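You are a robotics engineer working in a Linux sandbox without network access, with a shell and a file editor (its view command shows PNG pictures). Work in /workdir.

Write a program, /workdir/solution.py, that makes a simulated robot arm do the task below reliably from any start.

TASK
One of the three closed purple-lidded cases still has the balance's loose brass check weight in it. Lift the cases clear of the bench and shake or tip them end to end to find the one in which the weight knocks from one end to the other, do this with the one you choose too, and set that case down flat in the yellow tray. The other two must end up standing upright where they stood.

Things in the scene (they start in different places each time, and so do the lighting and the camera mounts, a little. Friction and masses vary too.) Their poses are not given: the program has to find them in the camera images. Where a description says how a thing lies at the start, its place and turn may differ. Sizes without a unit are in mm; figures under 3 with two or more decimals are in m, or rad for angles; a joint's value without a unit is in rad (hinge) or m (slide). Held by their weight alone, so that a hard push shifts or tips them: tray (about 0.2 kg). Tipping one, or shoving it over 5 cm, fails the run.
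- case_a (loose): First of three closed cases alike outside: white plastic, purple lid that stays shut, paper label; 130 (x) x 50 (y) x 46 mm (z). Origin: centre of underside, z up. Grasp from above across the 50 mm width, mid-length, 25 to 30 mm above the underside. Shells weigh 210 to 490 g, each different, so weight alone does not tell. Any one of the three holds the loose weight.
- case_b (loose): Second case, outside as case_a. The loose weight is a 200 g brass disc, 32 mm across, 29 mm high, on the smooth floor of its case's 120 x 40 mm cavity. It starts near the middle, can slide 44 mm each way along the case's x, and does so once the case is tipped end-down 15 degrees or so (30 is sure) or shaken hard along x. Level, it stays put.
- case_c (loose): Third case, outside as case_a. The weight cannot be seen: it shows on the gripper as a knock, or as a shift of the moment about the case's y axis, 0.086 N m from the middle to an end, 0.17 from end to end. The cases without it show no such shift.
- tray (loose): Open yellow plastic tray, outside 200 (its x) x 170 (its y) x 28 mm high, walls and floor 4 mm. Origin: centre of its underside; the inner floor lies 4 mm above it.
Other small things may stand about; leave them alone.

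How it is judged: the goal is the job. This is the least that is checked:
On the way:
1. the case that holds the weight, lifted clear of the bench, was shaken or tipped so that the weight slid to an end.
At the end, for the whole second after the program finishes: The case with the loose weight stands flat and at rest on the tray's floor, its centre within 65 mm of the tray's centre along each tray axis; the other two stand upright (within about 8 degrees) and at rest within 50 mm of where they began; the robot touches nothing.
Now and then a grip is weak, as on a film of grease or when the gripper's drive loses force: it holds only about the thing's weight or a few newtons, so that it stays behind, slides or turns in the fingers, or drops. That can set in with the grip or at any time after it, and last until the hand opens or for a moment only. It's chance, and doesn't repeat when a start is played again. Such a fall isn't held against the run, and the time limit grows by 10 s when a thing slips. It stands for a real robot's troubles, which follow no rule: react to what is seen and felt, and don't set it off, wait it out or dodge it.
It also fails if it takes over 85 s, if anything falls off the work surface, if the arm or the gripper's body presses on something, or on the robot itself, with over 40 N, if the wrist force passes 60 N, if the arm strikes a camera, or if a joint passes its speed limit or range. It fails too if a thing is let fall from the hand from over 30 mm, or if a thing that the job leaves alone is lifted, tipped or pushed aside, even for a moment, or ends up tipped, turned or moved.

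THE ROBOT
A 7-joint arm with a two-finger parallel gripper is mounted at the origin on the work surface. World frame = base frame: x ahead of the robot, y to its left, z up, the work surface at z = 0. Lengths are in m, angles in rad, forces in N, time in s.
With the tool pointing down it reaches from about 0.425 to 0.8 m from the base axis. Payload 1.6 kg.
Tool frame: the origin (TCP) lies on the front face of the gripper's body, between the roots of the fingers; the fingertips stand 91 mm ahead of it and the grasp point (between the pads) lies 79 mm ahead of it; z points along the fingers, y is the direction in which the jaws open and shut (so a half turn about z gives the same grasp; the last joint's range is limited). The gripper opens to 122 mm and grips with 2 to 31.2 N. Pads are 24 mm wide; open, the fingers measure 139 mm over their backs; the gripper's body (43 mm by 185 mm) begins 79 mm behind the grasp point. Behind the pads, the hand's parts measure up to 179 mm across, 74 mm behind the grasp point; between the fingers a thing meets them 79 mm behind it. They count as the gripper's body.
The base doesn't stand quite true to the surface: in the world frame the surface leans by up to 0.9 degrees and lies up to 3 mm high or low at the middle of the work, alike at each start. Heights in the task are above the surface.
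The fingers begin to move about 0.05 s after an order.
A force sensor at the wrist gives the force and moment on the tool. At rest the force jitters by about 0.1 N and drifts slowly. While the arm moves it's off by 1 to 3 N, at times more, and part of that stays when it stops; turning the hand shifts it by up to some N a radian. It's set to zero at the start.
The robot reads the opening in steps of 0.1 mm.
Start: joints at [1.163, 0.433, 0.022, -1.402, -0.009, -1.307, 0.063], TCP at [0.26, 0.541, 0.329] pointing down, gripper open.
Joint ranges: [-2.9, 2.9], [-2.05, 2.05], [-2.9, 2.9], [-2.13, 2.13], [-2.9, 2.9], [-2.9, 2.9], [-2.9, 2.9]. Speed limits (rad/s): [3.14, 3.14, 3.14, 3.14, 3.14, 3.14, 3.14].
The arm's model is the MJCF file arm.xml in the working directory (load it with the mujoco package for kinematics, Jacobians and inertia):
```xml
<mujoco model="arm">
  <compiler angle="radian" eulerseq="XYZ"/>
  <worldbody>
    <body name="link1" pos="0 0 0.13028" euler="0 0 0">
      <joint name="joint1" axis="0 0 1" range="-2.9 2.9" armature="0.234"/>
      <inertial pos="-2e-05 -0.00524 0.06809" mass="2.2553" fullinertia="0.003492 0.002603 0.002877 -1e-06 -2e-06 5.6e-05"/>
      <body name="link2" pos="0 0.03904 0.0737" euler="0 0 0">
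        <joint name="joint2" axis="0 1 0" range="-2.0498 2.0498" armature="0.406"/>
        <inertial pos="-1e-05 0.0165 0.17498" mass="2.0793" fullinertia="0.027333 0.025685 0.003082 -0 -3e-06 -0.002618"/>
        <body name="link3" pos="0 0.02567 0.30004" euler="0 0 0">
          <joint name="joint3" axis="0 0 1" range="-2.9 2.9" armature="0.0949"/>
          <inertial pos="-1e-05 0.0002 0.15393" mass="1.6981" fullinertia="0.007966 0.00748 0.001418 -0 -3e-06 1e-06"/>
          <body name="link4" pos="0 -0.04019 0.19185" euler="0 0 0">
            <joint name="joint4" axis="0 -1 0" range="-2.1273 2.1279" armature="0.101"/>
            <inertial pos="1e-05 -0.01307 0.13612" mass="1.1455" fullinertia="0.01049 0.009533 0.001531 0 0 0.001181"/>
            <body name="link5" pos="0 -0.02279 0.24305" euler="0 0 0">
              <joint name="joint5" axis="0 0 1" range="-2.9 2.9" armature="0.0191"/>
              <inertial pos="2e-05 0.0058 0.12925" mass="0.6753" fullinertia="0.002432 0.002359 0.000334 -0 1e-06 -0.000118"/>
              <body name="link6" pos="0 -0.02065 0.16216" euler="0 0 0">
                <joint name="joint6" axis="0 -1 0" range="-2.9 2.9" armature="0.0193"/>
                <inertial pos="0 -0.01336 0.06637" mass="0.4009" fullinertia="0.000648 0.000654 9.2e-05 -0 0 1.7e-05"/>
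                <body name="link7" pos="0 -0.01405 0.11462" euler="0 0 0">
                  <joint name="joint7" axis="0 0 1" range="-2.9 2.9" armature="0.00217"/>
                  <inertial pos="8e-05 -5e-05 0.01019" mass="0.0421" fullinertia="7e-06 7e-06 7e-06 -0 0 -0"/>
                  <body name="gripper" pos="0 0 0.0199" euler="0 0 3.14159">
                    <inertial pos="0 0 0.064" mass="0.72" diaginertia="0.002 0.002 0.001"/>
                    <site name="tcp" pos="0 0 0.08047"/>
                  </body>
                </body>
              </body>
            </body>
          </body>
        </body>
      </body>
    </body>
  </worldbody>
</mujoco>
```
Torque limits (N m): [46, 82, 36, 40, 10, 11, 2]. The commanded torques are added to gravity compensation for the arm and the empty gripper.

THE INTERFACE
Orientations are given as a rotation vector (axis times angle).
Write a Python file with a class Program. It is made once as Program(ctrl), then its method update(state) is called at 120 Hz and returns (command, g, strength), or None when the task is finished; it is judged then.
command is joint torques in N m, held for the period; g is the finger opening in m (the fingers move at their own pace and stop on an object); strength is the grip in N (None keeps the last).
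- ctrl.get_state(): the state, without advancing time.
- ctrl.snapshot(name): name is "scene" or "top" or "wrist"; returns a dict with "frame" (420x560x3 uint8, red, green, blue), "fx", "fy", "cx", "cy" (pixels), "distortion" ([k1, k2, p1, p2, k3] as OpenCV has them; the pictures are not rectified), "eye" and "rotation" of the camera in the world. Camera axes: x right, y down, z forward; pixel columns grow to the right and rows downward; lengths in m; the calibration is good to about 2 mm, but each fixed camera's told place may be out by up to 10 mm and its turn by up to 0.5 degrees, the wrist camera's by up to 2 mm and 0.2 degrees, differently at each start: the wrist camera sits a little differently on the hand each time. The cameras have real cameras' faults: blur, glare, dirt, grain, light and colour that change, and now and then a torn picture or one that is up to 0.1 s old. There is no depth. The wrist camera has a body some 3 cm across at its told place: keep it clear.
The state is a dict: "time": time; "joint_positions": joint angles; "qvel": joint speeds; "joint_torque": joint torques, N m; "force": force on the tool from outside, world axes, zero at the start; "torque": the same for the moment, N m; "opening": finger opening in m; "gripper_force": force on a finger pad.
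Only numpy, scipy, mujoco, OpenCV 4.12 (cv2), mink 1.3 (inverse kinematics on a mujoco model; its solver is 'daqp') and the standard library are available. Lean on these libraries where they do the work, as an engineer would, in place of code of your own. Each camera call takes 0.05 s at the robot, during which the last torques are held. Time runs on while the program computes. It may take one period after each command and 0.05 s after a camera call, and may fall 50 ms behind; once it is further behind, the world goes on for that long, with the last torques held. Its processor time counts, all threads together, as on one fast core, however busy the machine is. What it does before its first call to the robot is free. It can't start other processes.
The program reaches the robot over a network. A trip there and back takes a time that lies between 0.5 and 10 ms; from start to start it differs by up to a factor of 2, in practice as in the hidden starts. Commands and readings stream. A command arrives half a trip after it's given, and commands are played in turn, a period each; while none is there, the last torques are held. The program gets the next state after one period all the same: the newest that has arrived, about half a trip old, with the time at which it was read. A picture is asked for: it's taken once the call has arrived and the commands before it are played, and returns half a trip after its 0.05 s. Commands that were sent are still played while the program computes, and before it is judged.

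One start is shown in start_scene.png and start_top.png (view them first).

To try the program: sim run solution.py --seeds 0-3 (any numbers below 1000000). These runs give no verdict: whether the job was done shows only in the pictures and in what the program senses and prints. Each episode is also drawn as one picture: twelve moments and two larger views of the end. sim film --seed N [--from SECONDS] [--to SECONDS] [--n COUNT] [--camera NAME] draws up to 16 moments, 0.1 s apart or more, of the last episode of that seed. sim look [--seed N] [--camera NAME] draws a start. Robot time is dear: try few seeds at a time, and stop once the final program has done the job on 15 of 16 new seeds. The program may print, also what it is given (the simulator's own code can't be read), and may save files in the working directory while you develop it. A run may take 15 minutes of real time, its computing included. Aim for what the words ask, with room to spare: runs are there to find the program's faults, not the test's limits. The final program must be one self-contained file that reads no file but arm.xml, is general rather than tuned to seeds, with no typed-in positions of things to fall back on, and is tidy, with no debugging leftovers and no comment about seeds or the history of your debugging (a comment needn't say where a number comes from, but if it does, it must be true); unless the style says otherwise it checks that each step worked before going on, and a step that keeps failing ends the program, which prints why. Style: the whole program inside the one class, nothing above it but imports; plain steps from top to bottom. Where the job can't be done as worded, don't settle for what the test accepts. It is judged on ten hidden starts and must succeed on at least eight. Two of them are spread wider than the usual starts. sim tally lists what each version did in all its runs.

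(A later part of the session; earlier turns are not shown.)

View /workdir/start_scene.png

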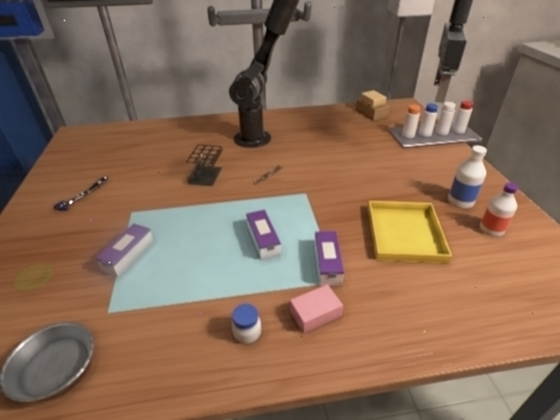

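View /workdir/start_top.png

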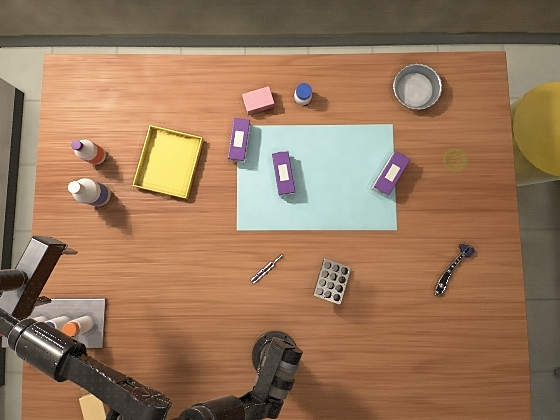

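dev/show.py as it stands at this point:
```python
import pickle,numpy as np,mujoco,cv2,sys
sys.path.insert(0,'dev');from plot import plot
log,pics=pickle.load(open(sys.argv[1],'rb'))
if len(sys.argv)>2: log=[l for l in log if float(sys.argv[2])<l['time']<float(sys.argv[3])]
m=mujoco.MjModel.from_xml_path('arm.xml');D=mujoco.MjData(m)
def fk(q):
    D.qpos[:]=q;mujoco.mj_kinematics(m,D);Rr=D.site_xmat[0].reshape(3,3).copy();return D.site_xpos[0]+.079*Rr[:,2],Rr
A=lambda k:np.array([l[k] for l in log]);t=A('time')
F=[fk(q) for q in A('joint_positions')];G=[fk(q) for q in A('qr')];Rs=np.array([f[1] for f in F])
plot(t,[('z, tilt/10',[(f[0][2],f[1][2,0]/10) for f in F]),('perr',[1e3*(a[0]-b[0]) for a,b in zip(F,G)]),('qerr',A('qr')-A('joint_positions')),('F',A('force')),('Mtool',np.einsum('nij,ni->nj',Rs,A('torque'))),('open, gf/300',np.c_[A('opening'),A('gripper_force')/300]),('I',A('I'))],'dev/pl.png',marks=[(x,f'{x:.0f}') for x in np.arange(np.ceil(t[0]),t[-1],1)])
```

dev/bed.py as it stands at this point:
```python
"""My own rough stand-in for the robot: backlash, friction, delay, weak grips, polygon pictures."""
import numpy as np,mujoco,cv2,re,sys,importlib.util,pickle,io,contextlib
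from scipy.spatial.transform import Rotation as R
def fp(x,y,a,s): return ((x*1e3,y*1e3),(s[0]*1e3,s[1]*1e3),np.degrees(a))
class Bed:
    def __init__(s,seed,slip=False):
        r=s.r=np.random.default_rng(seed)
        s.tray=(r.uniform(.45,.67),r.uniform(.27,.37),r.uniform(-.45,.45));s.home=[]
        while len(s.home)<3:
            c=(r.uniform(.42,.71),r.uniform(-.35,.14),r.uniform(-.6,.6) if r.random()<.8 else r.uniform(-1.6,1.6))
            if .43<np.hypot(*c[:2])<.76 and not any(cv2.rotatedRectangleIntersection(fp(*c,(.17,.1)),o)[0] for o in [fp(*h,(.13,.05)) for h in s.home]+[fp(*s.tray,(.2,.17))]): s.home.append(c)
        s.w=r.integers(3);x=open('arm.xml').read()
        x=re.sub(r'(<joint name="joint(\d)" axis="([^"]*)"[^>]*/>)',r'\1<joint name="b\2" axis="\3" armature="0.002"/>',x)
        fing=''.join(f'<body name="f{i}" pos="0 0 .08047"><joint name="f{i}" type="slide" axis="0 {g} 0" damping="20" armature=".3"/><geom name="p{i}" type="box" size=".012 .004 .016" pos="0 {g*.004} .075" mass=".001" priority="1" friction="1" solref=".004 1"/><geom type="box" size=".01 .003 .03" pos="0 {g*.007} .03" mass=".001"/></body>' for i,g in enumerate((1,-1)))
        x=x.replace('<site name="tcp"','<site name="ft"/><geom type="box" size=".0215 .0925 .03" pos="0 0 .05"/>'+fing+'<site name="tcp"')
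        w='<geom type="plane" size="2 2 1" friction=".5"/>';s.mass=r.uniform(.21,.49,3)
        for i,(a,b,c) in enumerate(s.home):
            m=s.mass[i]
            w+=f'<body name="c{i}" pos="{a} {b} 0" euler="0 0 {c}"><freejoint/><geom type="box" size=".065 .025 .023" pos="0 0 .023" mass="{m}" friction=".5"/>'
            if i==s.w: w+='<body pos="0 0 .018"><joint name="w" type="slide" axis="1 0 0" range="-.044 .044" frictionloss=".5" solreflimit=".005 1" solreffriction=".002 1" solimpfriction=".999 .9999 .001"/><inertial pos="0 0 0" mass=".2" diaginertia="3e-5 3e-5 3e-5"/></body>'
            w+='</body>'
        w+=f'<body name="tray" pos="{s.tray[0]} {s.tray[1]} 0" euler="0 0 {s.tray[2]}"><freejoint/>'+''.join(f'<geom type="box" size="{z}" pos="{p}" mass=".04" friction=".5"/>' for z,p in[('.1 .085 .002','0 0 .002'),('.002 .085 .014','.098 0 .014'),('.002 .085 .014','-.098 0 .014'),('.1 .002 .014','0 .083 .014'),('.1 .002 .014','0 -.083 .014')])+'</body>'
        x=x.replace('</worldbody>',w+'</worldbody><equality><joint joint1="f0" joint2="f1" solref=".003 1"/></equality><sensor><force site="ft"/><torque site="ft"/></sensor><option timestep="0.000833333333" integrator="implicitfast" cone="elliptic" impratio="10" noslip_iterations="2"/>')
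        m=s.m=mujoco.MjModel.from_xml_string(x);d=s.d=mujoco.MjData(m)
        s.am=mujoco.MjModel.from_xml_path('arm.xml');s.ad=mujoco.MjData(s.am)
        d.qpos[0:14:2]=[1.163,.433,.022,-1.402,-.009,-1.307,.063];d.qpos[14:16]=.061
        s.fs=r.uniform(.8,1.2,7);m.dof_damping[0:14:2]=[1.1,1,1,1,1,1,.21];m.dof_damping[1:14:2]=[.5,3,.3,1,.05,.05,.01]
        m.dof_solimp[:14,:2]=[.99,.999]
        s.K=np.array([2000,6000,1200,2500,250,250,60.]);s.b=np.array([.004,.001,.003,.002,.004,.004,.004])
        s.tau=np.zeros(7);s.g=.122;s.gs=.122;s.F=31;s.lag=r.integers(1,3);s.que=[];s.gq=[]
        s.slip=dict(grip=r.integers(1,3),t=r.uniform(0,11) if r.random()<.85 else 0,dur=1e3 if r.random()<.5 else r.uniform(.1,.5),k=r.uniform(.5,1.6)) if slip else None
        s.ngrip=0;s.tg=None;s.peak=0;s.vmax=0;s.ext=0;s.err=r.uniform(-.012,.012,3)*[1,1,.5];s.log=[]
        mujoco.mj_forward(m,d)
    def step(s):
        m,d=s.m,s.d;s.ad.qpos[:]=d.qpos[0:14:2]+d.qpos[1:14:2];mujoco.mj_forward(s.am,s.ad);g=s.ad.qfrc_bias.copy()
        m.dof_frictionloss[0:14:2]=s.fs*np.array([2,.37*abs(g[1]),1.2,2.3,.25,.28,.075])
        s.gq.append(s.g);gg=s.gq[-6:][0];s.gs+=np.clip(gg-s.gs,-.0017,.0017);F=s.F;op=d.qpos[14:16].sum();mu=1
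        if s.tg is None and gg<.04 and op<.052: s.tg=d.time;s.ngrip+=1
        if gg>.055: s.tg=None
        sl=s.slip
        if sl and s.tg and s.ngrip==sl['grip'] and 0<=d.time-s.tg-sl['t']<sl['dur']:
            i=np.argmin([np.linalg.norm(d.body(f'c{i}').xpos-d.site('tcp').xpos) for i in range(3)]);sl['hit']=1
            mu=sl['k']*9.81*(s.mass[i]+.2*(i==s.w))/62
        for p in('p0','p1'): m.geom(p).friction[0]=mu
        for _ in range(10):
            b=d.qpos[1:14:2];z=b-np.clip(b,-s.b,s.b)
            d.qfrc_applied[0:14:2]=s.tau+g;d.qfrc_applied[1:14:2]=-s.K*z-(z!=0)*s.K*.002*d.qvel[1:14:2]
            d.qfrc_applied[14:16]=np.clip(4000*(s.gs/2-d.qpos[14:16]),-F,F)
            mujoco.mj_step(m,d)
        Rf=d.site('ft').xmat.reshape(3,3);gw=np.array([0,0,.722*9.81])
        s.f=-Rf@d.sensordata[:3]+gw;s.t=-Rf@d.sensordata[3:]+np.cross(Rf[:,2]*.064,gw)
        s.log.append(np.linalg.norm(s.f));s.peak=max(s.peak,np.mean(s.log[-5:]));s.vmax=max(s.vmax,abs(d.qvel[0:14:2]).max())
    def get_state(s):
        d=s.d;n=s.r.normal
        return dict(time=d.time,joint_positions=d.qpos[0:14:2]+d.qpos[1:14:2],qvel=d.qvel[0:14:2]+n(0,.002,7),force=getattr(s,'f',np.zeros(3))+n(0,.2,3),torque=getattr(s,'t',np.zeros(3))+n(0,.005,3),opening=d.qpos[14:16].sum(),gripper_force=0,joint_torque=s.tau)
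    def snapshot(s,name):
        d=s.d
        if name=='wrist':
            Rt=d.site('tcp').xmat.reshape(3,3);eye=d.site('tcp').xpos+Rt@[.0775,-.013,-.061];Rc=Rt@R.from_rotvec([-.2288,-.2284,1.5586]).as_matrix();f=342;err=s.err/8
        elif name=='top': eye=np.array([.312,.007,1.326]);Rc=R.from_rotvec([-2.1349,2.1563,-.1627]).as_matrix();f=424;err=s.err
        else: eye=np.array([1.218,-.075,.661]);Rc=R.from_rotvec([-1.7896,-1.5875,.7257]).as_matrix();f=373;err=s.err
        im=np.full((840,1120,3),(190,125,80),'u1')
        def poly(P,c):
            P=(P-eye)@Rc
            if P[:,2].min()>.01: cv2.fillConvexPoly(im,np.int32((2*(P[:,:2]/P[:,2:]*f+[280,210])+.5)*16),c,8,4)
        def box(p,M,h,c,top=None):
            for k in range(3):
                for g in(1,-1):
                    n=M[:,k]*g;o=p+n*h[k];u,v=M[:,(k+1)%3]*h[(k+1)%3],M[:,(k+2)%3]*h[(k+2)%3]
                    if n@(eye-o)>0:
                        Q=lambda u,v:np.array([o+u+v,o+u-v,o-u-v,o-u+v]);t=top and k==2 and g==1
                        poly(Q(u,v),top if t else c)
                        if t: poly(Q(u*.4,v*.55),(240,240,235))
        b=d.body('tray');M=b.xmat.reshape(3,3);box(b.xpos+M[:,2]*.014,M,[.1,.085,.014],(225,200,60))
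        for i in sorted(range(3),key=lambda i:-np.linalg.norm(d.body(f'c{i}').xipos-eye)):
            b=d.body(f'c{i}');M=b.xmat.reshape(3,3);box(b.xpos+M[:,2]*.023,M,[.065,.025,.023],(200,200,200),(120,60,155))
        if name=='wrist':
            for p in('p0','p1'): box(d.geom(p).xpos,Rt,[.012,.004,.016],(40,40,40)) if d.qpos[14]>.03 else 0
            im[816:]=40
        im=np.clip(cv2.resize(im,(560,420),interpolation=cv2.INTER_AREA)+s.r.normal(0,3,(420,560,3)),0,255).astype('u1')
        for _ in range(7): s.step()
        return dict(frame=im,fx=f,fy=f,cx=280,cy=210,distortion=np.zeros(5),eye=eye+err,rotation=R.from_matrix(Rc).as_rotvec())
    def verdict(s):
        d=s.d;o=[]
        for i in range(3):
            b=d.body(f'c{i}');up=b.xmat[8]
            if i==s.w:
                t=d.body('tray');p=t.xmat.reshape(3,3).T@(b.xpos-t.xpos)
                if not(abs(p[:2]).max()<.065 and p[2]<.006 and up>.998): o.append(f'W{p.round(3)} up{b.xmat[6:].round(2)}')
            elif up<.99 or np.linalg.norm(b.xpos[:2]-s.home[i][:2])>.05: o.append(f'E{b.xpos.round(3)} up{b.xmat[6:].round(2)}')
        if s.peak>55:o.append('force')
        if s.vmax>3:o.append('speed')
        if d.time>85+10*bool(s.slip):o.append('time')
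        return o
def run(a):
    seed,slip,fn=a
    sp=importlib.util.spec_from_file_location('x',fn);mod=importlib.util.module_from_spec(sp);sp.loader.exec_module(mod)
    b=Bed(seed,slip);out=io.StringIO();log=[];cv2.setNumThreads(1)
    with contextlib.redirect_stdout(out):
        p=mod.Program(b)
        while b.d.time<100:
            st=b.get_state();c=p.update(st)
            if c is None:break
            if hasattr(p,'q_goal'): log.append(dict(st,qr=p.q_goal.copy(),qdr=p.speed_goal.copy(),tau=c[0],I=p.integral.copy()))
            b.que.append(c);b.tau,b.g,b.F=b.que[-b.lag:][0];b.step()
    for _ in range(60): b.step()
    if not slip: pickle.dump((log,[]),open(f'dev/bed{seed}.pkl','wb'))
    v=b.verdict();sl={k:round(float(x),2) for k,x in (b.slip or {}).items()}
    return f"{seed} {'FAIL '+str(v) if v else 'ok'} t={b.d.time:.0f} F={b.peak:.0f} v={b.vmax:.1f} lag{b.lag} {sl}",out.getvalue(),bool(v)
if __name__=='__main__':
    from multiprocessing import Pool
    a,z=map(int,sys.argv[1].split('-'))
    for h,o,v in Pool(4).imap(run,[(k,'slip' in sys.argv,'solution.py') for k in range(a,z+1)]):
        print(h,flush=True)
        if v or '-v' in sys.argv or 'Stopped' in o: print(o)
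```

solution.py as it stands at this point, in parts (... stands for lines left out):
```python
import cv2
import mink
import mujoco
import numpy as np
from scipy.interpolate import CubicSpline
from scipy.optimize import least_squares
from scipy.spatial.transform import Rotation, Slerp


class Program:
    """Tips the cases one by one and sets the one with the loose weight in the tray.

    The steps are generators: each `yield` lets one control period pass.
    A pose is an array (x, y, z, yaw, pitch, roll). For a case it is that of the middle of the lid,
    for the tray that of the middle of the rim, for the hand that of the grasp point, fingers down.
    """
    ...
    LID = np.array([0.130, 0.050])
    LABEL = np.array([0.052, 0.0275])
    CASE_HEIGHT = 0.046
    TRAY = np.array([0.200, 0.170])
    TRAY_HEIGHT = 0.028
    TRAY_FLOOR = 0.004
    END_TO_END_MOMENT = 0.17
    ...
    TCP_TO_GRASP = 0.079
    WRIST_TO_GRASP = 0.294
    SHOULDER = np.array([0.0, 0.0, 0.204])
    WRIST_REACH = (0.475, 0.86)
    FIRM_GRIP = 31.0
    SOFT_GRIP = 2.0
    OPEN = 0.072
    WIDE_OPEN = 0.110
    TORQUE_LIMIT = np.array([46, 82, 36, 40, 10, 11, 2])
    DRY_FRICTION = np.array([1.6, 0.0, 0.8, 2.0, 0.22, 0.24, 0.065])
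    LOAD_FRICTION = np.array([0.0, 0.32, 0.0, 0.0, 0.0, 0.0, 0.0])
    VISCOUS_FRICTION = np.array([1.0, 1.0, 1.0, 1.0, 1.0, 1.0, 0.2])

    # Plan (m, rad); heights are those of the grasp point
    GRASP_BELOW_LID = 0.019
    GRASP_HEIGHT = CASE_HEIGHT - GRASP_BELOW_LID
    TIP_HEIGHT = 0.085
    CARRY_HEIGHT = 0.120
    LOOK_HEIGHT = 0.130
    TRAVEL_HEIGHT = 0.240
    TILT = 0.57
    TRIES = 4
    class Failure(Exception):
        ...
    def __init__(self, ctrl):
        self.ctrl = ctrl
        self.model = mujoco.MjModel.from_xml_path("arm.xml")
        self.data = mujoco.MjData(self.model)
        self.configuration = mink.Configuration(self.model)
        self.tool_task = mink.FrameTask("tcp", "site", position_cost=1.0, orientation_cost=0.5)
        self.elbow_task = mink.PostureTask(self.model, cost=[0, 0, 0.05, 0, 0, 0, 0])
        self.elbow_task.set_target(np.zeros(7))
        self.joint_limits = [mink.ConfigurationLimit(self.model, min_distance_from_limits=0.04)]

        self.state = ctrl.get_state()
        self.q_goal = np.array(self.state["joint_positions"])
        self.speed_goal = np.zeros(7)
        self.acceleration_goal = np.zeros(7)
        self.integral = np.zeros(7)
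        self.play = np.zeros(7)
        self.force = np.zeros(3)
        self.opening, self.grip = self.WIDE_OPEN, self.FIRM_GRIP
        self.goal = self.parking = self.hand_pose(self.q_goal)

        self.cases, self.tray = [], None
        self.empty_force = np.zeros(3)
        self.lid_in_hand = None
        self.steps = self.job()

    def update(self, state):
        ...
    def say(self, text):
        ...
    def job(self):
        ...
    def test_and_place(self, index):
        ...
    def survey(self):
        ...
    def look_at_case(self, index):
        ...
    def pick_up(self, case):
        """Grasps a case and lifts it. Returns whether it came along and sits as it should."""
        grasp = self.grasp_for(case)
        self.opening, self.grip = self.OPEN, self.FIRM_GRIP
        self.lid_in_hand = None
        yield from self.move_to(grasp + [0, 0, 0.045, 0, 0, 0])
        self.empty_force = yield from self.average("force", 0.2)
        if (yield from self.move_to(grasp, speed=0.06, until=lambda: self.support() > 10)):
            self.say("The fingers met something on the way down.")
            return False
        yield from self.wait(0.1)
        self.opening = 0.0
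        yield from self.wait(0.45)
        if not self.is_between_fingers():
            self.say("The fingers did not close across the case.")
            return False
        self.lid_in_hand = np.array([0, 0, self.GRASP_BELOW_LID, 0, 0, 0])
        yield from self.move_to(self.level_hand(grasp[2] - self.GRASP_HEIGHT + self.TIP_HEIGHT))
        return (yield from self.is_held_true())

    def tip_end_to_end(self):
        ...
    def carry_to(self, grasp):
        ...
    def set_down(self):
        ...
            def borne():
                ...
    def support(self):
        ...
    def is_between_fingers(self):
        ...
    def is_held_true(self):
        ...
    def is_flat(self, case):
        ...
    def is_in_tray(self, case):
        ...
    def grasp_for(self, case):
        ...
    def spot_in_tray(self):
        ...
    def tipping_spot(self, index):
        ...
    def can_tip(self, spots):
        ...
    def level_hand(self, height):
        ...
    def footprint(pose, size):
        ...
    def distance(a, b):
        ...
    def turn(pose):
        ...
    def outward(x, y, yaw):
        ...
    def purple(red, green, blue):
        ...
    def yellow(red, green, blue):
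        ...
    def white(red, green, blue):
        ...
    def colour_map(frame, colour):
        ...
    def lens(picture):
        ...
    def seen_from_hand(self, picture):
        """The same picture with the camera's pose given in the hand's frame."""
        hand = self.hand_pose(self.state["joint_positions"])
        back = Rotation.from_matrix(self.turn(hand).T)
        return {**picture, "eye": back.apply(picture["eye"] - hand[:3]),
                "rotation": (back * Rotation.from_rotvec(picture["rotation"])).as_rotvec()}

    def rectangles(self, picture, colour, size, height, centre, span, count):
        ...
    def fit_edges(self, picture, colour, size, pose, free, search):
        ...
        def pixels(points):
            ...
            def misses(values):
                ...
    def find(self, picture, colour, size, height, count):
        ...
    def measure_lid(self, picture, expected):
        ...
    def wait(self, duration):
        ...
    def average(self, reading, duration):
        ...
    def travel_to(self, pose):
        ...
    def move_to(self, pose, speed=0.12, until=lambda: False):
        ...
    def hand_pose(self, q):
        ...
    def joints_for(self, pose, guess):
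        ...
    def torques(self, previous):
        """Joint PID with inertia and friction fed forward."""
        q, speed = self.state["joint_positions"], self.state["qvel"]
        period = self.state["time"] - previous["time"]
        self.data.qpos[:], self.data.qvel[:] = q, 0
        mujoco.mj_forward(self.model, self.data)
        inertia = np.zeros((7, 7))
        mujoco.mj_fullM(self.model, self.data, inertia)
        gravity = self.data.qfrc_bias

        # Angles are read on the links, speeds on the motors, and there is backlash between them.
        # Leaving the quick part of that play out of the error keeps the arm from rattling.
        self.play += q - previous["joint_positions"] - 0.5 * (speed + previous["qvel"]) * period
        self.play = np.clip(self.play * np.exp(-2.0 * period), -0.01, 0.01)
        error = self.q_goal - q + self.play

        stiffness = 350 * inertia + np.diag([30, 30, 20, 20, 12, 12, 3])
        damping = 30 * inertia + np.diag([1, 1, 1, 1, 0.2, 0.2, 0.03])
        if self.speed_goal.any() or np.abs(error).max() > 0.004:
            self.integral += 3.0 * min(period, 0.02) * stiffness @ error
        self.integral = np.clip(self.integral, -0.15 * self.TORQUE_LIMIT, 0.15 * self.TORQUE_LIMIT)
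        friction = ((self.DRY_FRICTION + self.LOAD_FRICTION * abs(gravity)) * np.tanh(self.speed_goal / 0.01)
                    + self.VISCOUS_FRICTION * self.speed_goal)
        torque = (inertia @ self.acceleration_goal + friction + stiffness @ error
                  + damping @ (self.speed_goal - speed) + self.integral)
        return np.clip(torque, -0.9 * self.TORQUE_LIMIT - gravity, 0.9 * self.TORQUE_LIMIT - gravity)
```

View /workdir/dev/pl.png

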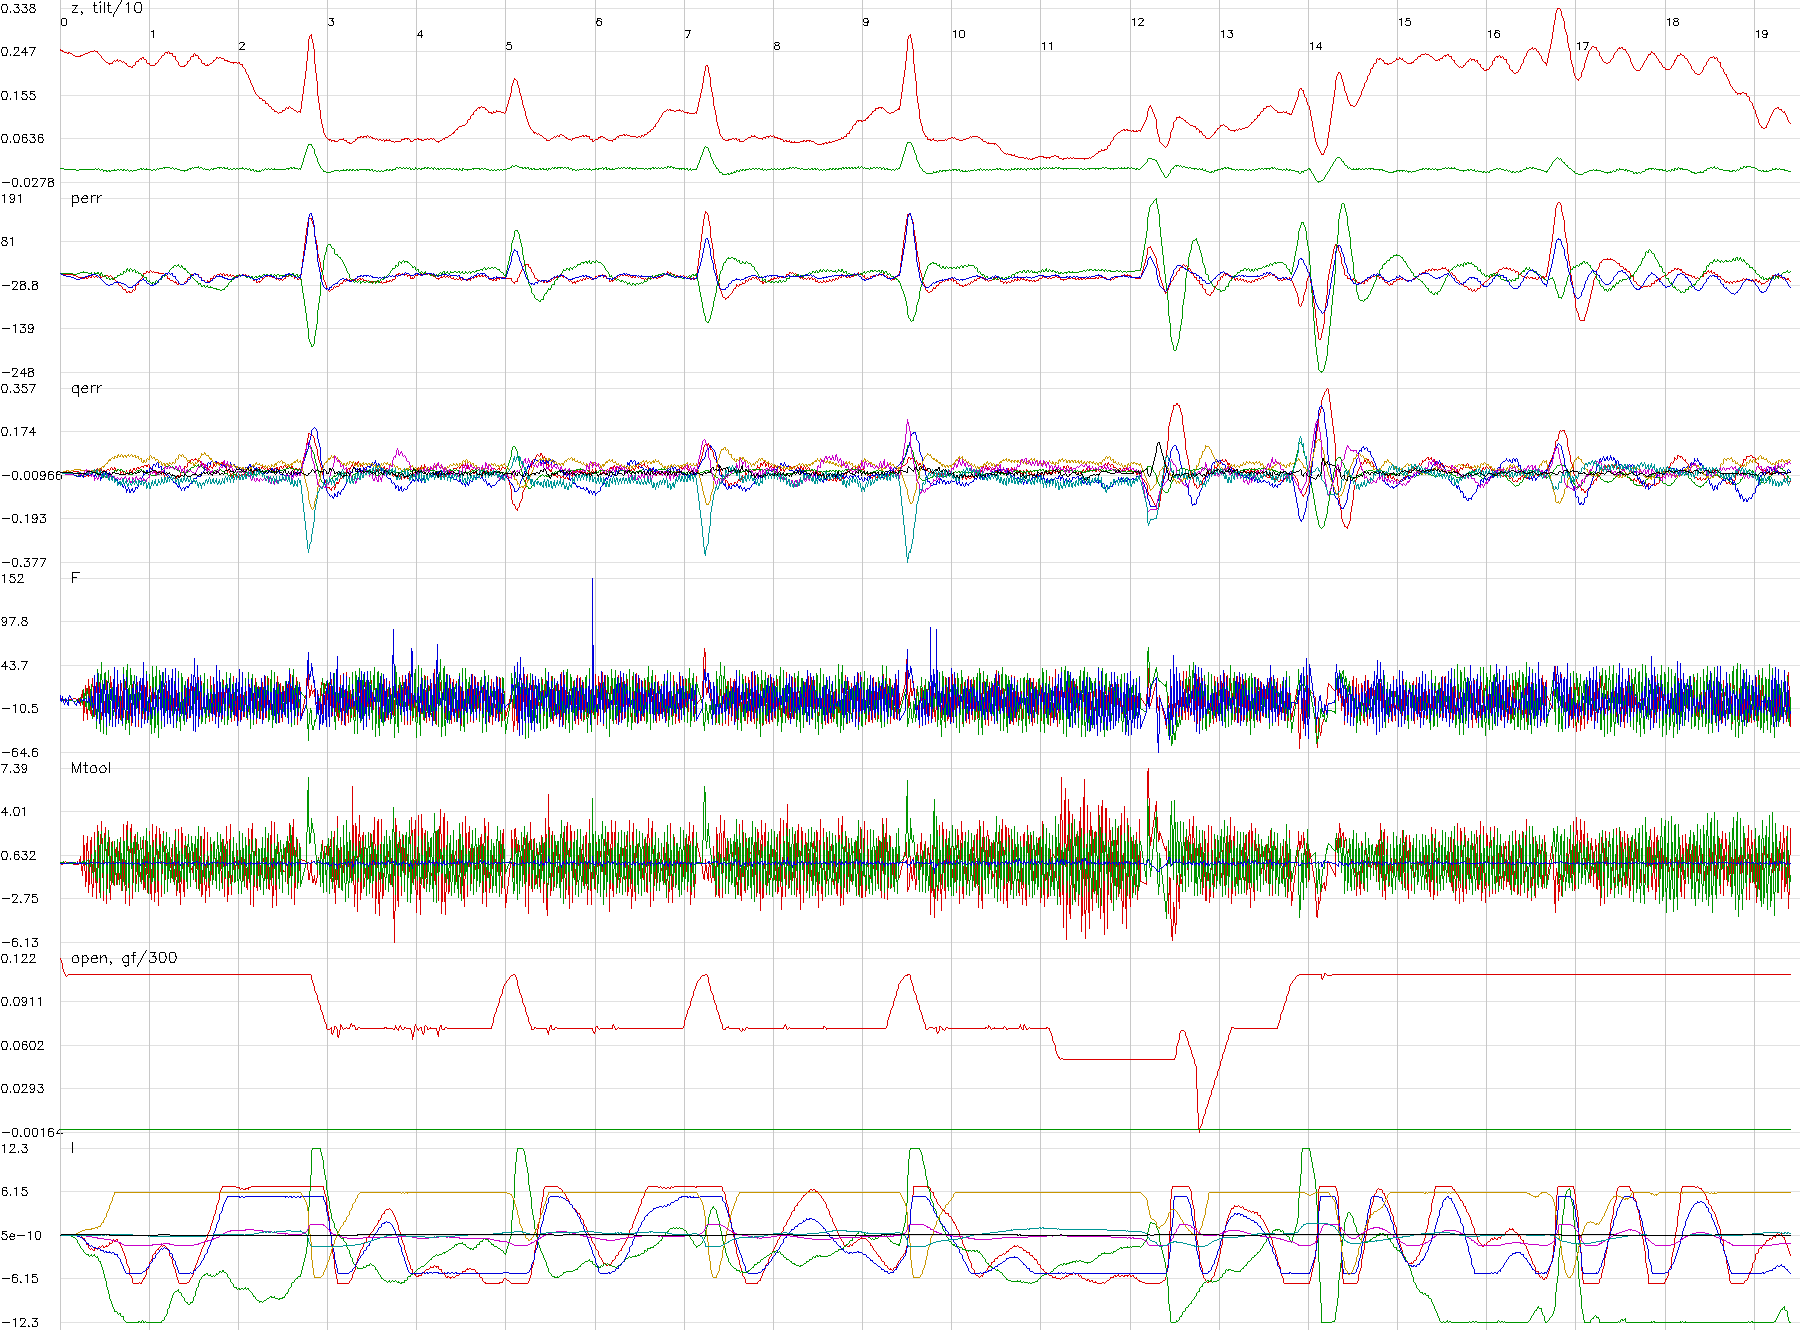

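```bash
cd /workdir; python - <<'E'
s=open('solution.py').read()
s=s.replace('''        stiffness = 350 * inertia + np.diag([30, 30, 20, 20, 12, 12, 3])
        damping = 30 * inertia + np.diag([1, 1, 1, 1, 0.2, 0.2, 0.03])
''','')
s=s.replace("stiffness @ error","self.STIFFNESS * error").replace("damping @ (","self.DAMPING * (")
s=s.replace("    DRY_FRICTION =","    STIFFNESS = np.array([220, 500, 110, 170, 30, 30, 4])\n    DAMPING = np.array([13, 25, 5, 7, 1.0, 1.0, 0.08])\n    DRY_FRICTION =")
open('solution.py','w').write(s)
E
sed -i 's/s.lag=r.integers(1,3)/s.lag=r.integers(1,3)*0+1+seed%3/' dev/bed.py
export OMP_NUM_THREADS=1 OPENBLAS_NUM_THREADS=1; time python dev/bed.py 0-7 -v; python dev/show.py dev/bed1.pkl
```

View /workdir/dev/pl.png

```text
0 ok t=19 F=8 v=1.7 lag1 {}
 13.5 s  The moment shifts by 0.153 N m from end to end.
 18.2 s  Done: the case with the weight stands in the tray.

1 ok t=19 F=7 v=1.8 lag2 {}
 13.0 s  The moment shifts by 0.152 N m from end to end.
 18.8 s  Done: the case with the weight stands in the tray.

2 ok t=39 F=8 v=1.7 lag3 {}
 18.0 s  The moment shifts by -0.010 N m from end to end.
 33.1 s  The moment shifts by 0.164 N m from end to end.
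 38.3 s  Done: the case with the weight stands in the tray.

3 ok t=42 F=9 v=1.7 lag1 {}
 13.9 s  The moment shifts by -0.013 N m from end to end.
 30.0 s  The moment shifts by 0.115 N m from end to end.
 36.3 s  The moment shifts by 0.134 N m from end to end.
 41.9 s  Done: the case with the weight stands in the tray.

4 FAIL ['W[-0.292 -0.373 -0.   ] up[-0. -0.  1.]'] t=58 F=7 v=1.7 lag2 {}
 13.0 s  The moment shifts by -0.012 N m from end to end.
 28.6 s  The moment shifts by -0.051 N m from end to end.
 36.8 s  The case has slipped in the fingers.
 39.7 s  Case 3 is not dealt with yet; taking it again.
 42.6 s  The case has slipped in the fingers.
 45.5 s  Case 3 is not dealt with yet; taking it again.
 48.4 s  The case has slipped in the fingers.
 51.3 s  Case 3 is not dealt with yet; taking it again.
 54.2 s  The case has slipped in the fingers.
 57.0 s  Case 3 is not dealt with yet; taking it again.
 57.0 s  Stopped: case 3 was not tested and placed in 4 tries

5 ok t=24 F=8 v=1.5 lag3 {}
  6.5 s  The case has slipped in the fingers.
  9.4 s  Case 1 is not dealt with yet; taking it again.
 17.9 s  The moment shifts by 0.153 N m from end to end.
 23.7 s  Done: the case with the weight stands in the tray.

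6 ok t=67 F=9 v=1.7 lag1 {}
 19.0 s  The moment shifts by -0.002 N m from end to end.
 34.7 s  The moment shifts by -0.010 N m from end to end.
 44.6 s  The case has slipped in the fingers.
 47.8 s  Case 3 is not dealt with yet; taking it again.
 55.3 s  The moment shifts by 0.116 N m from end to end.
 60.2 s  The moment shifts by 0.130 N m from end to end.
 66.7 s  Done: the case with the weight stands in the tray.

7 ok t=56 F=7 v=1.7 lag2 {}
 29.9 s  The moment shifts by -0.007 N m from end to end.
 50.1 s  The moment shifts by 0.159 N m from end to end.
 55.2 s  Done: the case with the weight stands in the tray.


real	0m16.139s
user	0m48.601s
sys	0m0.375s
```

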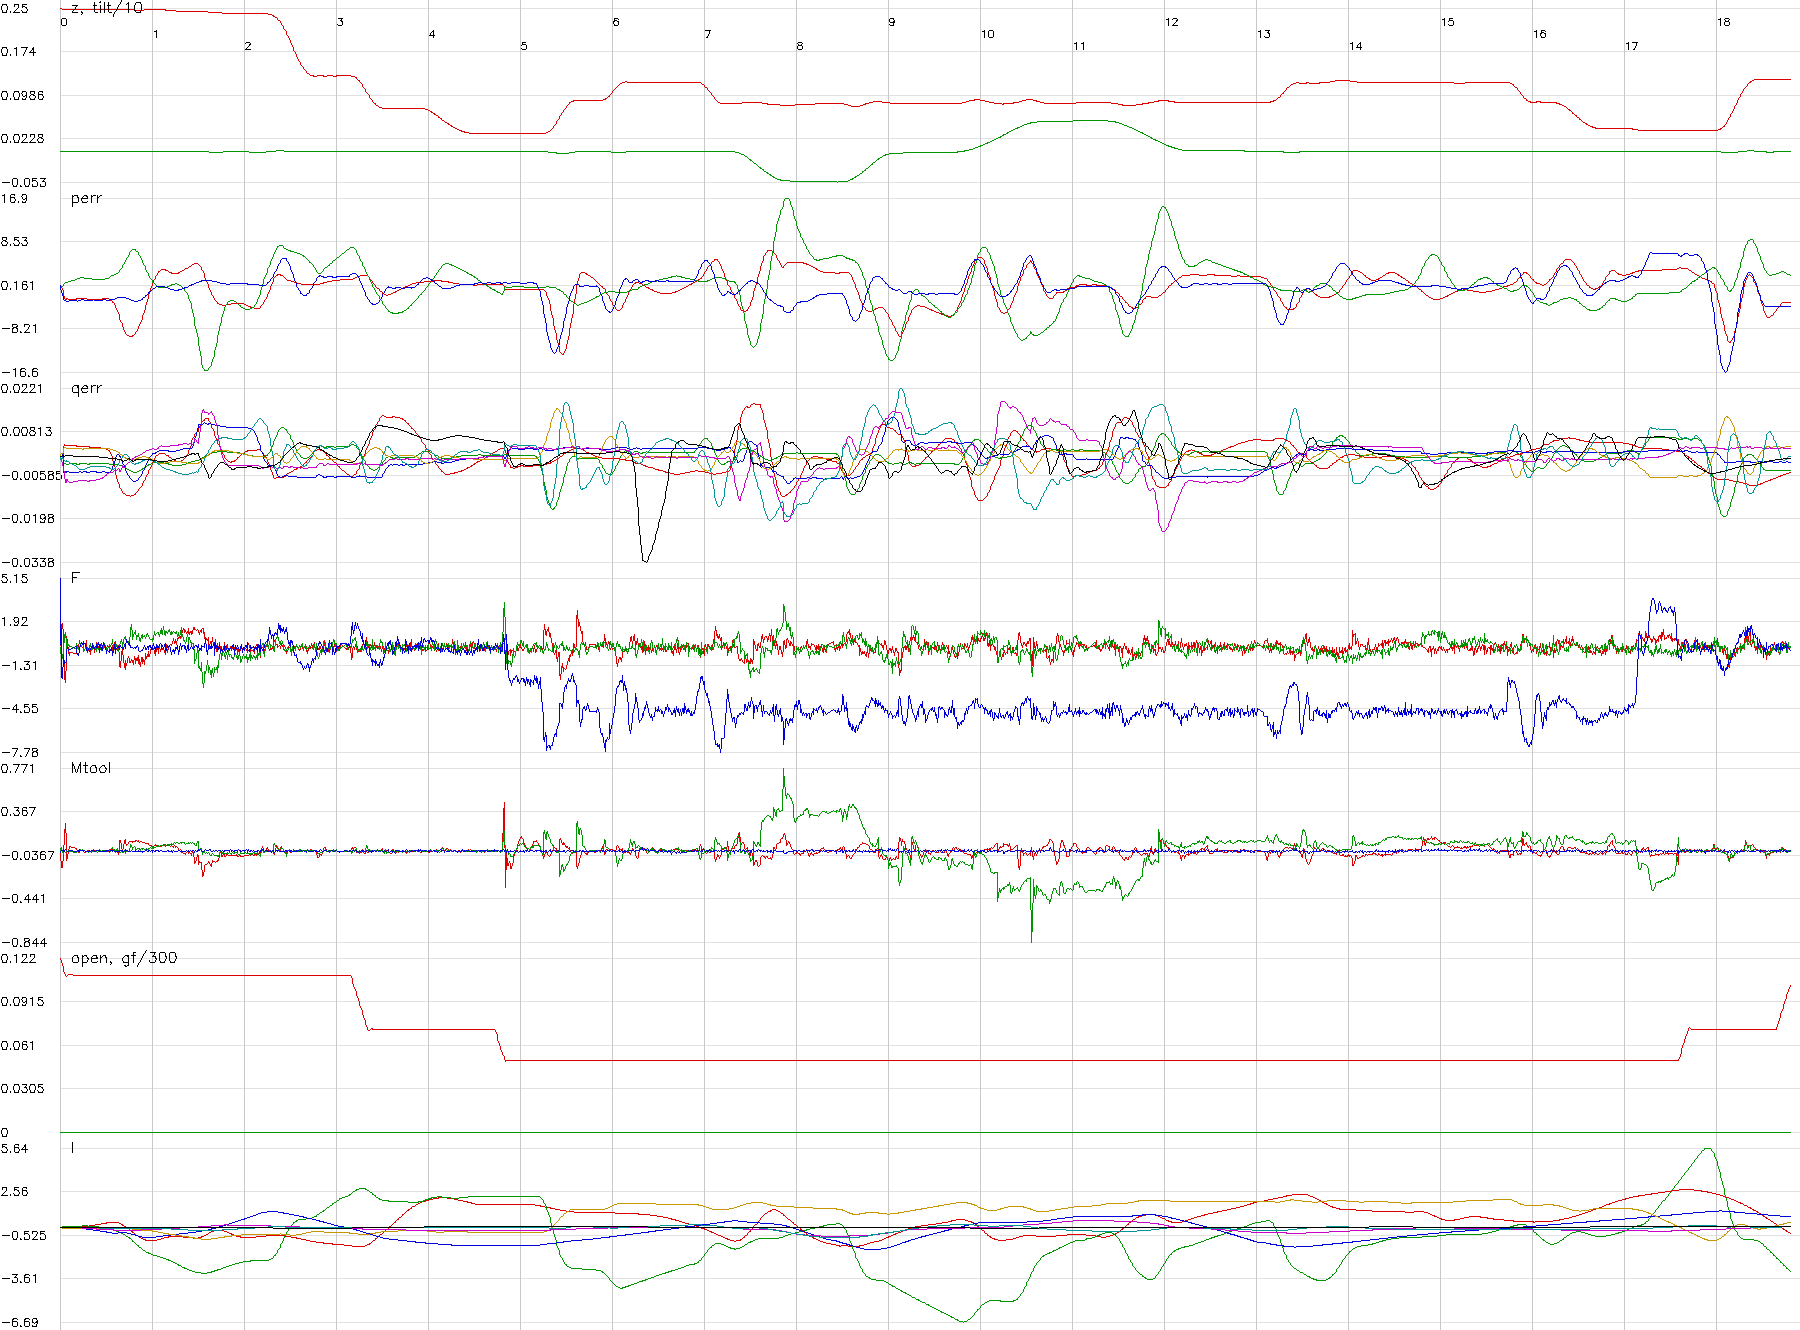

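```bash
cd /workdir; python - <<'E'
s=open('solution.py').read()
s=s.replace('''        if self.speed_goal.any() or np.abs(error).max() > 0.004:
            self.integral += 3.0 * min(period, 0.02) * self.STIFFNESS * error
''','''        # At rest a small error is left alone: integrating it would only wind up against static friction.
        slack = np.where(abs(self.speed_goal) > 0.005, 0.0, self.SLACK)
        self.integral += 3.0 * min(period, 0.02) * self.STIFFNESS * (error - np.clip(error, -slack, slack))
''')
s=s.replace("    DRY_FRICTION =","    SLACK = np.array([0.002, 0.003, 0.004, 0.003, 0.005, 0.005, 0.005])\n    DRY_FRICTION =")
s=s.replace('''        self.lid_in_hand = np.array([0, 0, self.GRASP_BELOW_LID, 0, 0, 0])
''','''        hand = self.hand_pose(self.state["joint_positions"])
        along, _, up = self.turn(hand).T @ (case[:3] - hand[:3])
        self.lid_in_hand = np.array([along, 0, up, 0, 0, 0])
''').replace("        self.lid_in_hand = None\n        yield","        yield")
open('solution.py','w').write(s)
E
cat > dev/wrap.sh <<'E'
sed 's/^class Program:/class Base:/' solution.py > dev/logged.py
cat >> dev/logged.py <<'F'

import pickle,os,time
class Program(Base):
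    def __init__(s,ctrl):
        s.L=[];s.P=[]
        class C:
            get_state=ctrl.get_state
            def snapshot(_,n):
                p=ctrl.snapshot(n);s.P.append(dict(p,name=n,st=s.state,cases=[c.copy() for c in s.cases],inhand=s.lid_in_hand));return p
        super().__init__(C())
    def fit_edges(s,*a):
        t=time.process_time();r=super().fit_edges(*a)
        s.P[-1].setdefault('fits',[]).append((a[1].__name__,r[0].round(4),round(r[1],2),round(time.process_time()-t,3)));return r
    def update(s,st):
        c=super().update(st)
        if c is None:
            k=0
            while os.path.exists(f'dev/r{k}.pkl'):k+=1
            pickle.dump((s.L,s.P),open(f'dev/r{k}.pkl','wb'));print('log',k)
        else: s.L.append(dict(st,qr=s.q_goal.copy(),qdr=s.speed_goal.copy(),tau=c[0],I=s.integral.copy()))
        return c
F
E
cat > dev/fits.py <<'E'
import pickle,sys,numpy as np
np.set_printoptions(precision=4,suppress=True,linewidth=160)
L,P=pickle.load(open(f'dev/r{sys.argv[1]}.pkl','rb'))
for i,p in enumerate(P):
    for f in p.get('fits',[None]): print(i,round(p['st']['time'],1),p['name'],*(f or ()))
E
sh dev/wrap.sh; sim run dev/logged.py --seeds 0; python dev/show.py dev/r0.pkl; python dev/fits.py 0
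```

View /workdir/dev/pl.png

```text
seed 0: stopped at 0.00 s: the program stopped with an error, or used up its computing time (0.0 s)
  peaks (forces smoothed over 0.04 s; joint_speed as a share of its limit): {'wrist_N': 0.0, 'joint_speed': 0.0}
  printed:
    Traceback (most recent call last):
      File "/workdir/dev/logged.py", line 571, in __init__
        super().__init__(C())
        ~~~~~~~~~~~~~~~~^^^^^
      File "/workdir/dev/logged.py", line 67, in __init__
        self.state = ctrl.get_state()
                     ~~~~~~~~~~~~~~^^
    TypeError: make.<locals>.<lambda>() takes 0 positional arguments but 1 was given
1 run
Traceback (most recent call last):
  File "/workdir/dev/show.py", line 3, in <module>
    log,pics=pickle.load(open(sys.argv[1],'rb'))
                         ~~~~^^^^^^^^^^^^^^^^^^
FileNotFoundError: [Errno 2] No such file or directory: 'dev/r0.pkl'
Traceback (most recent call last):
  File "/workdir/dev/fits.py", line 3, in <module>
    L,P=pickle.load(open(f'dev/r{sys.argv[1]}.pkl','rb'))
                    ~~~~^^^^^^^^^^^^^^^^^^^^^^^^^^^^^^^^
FileNotFoundError: [Errno 2] No such file or directory: 'dev/r0.pkl'
```

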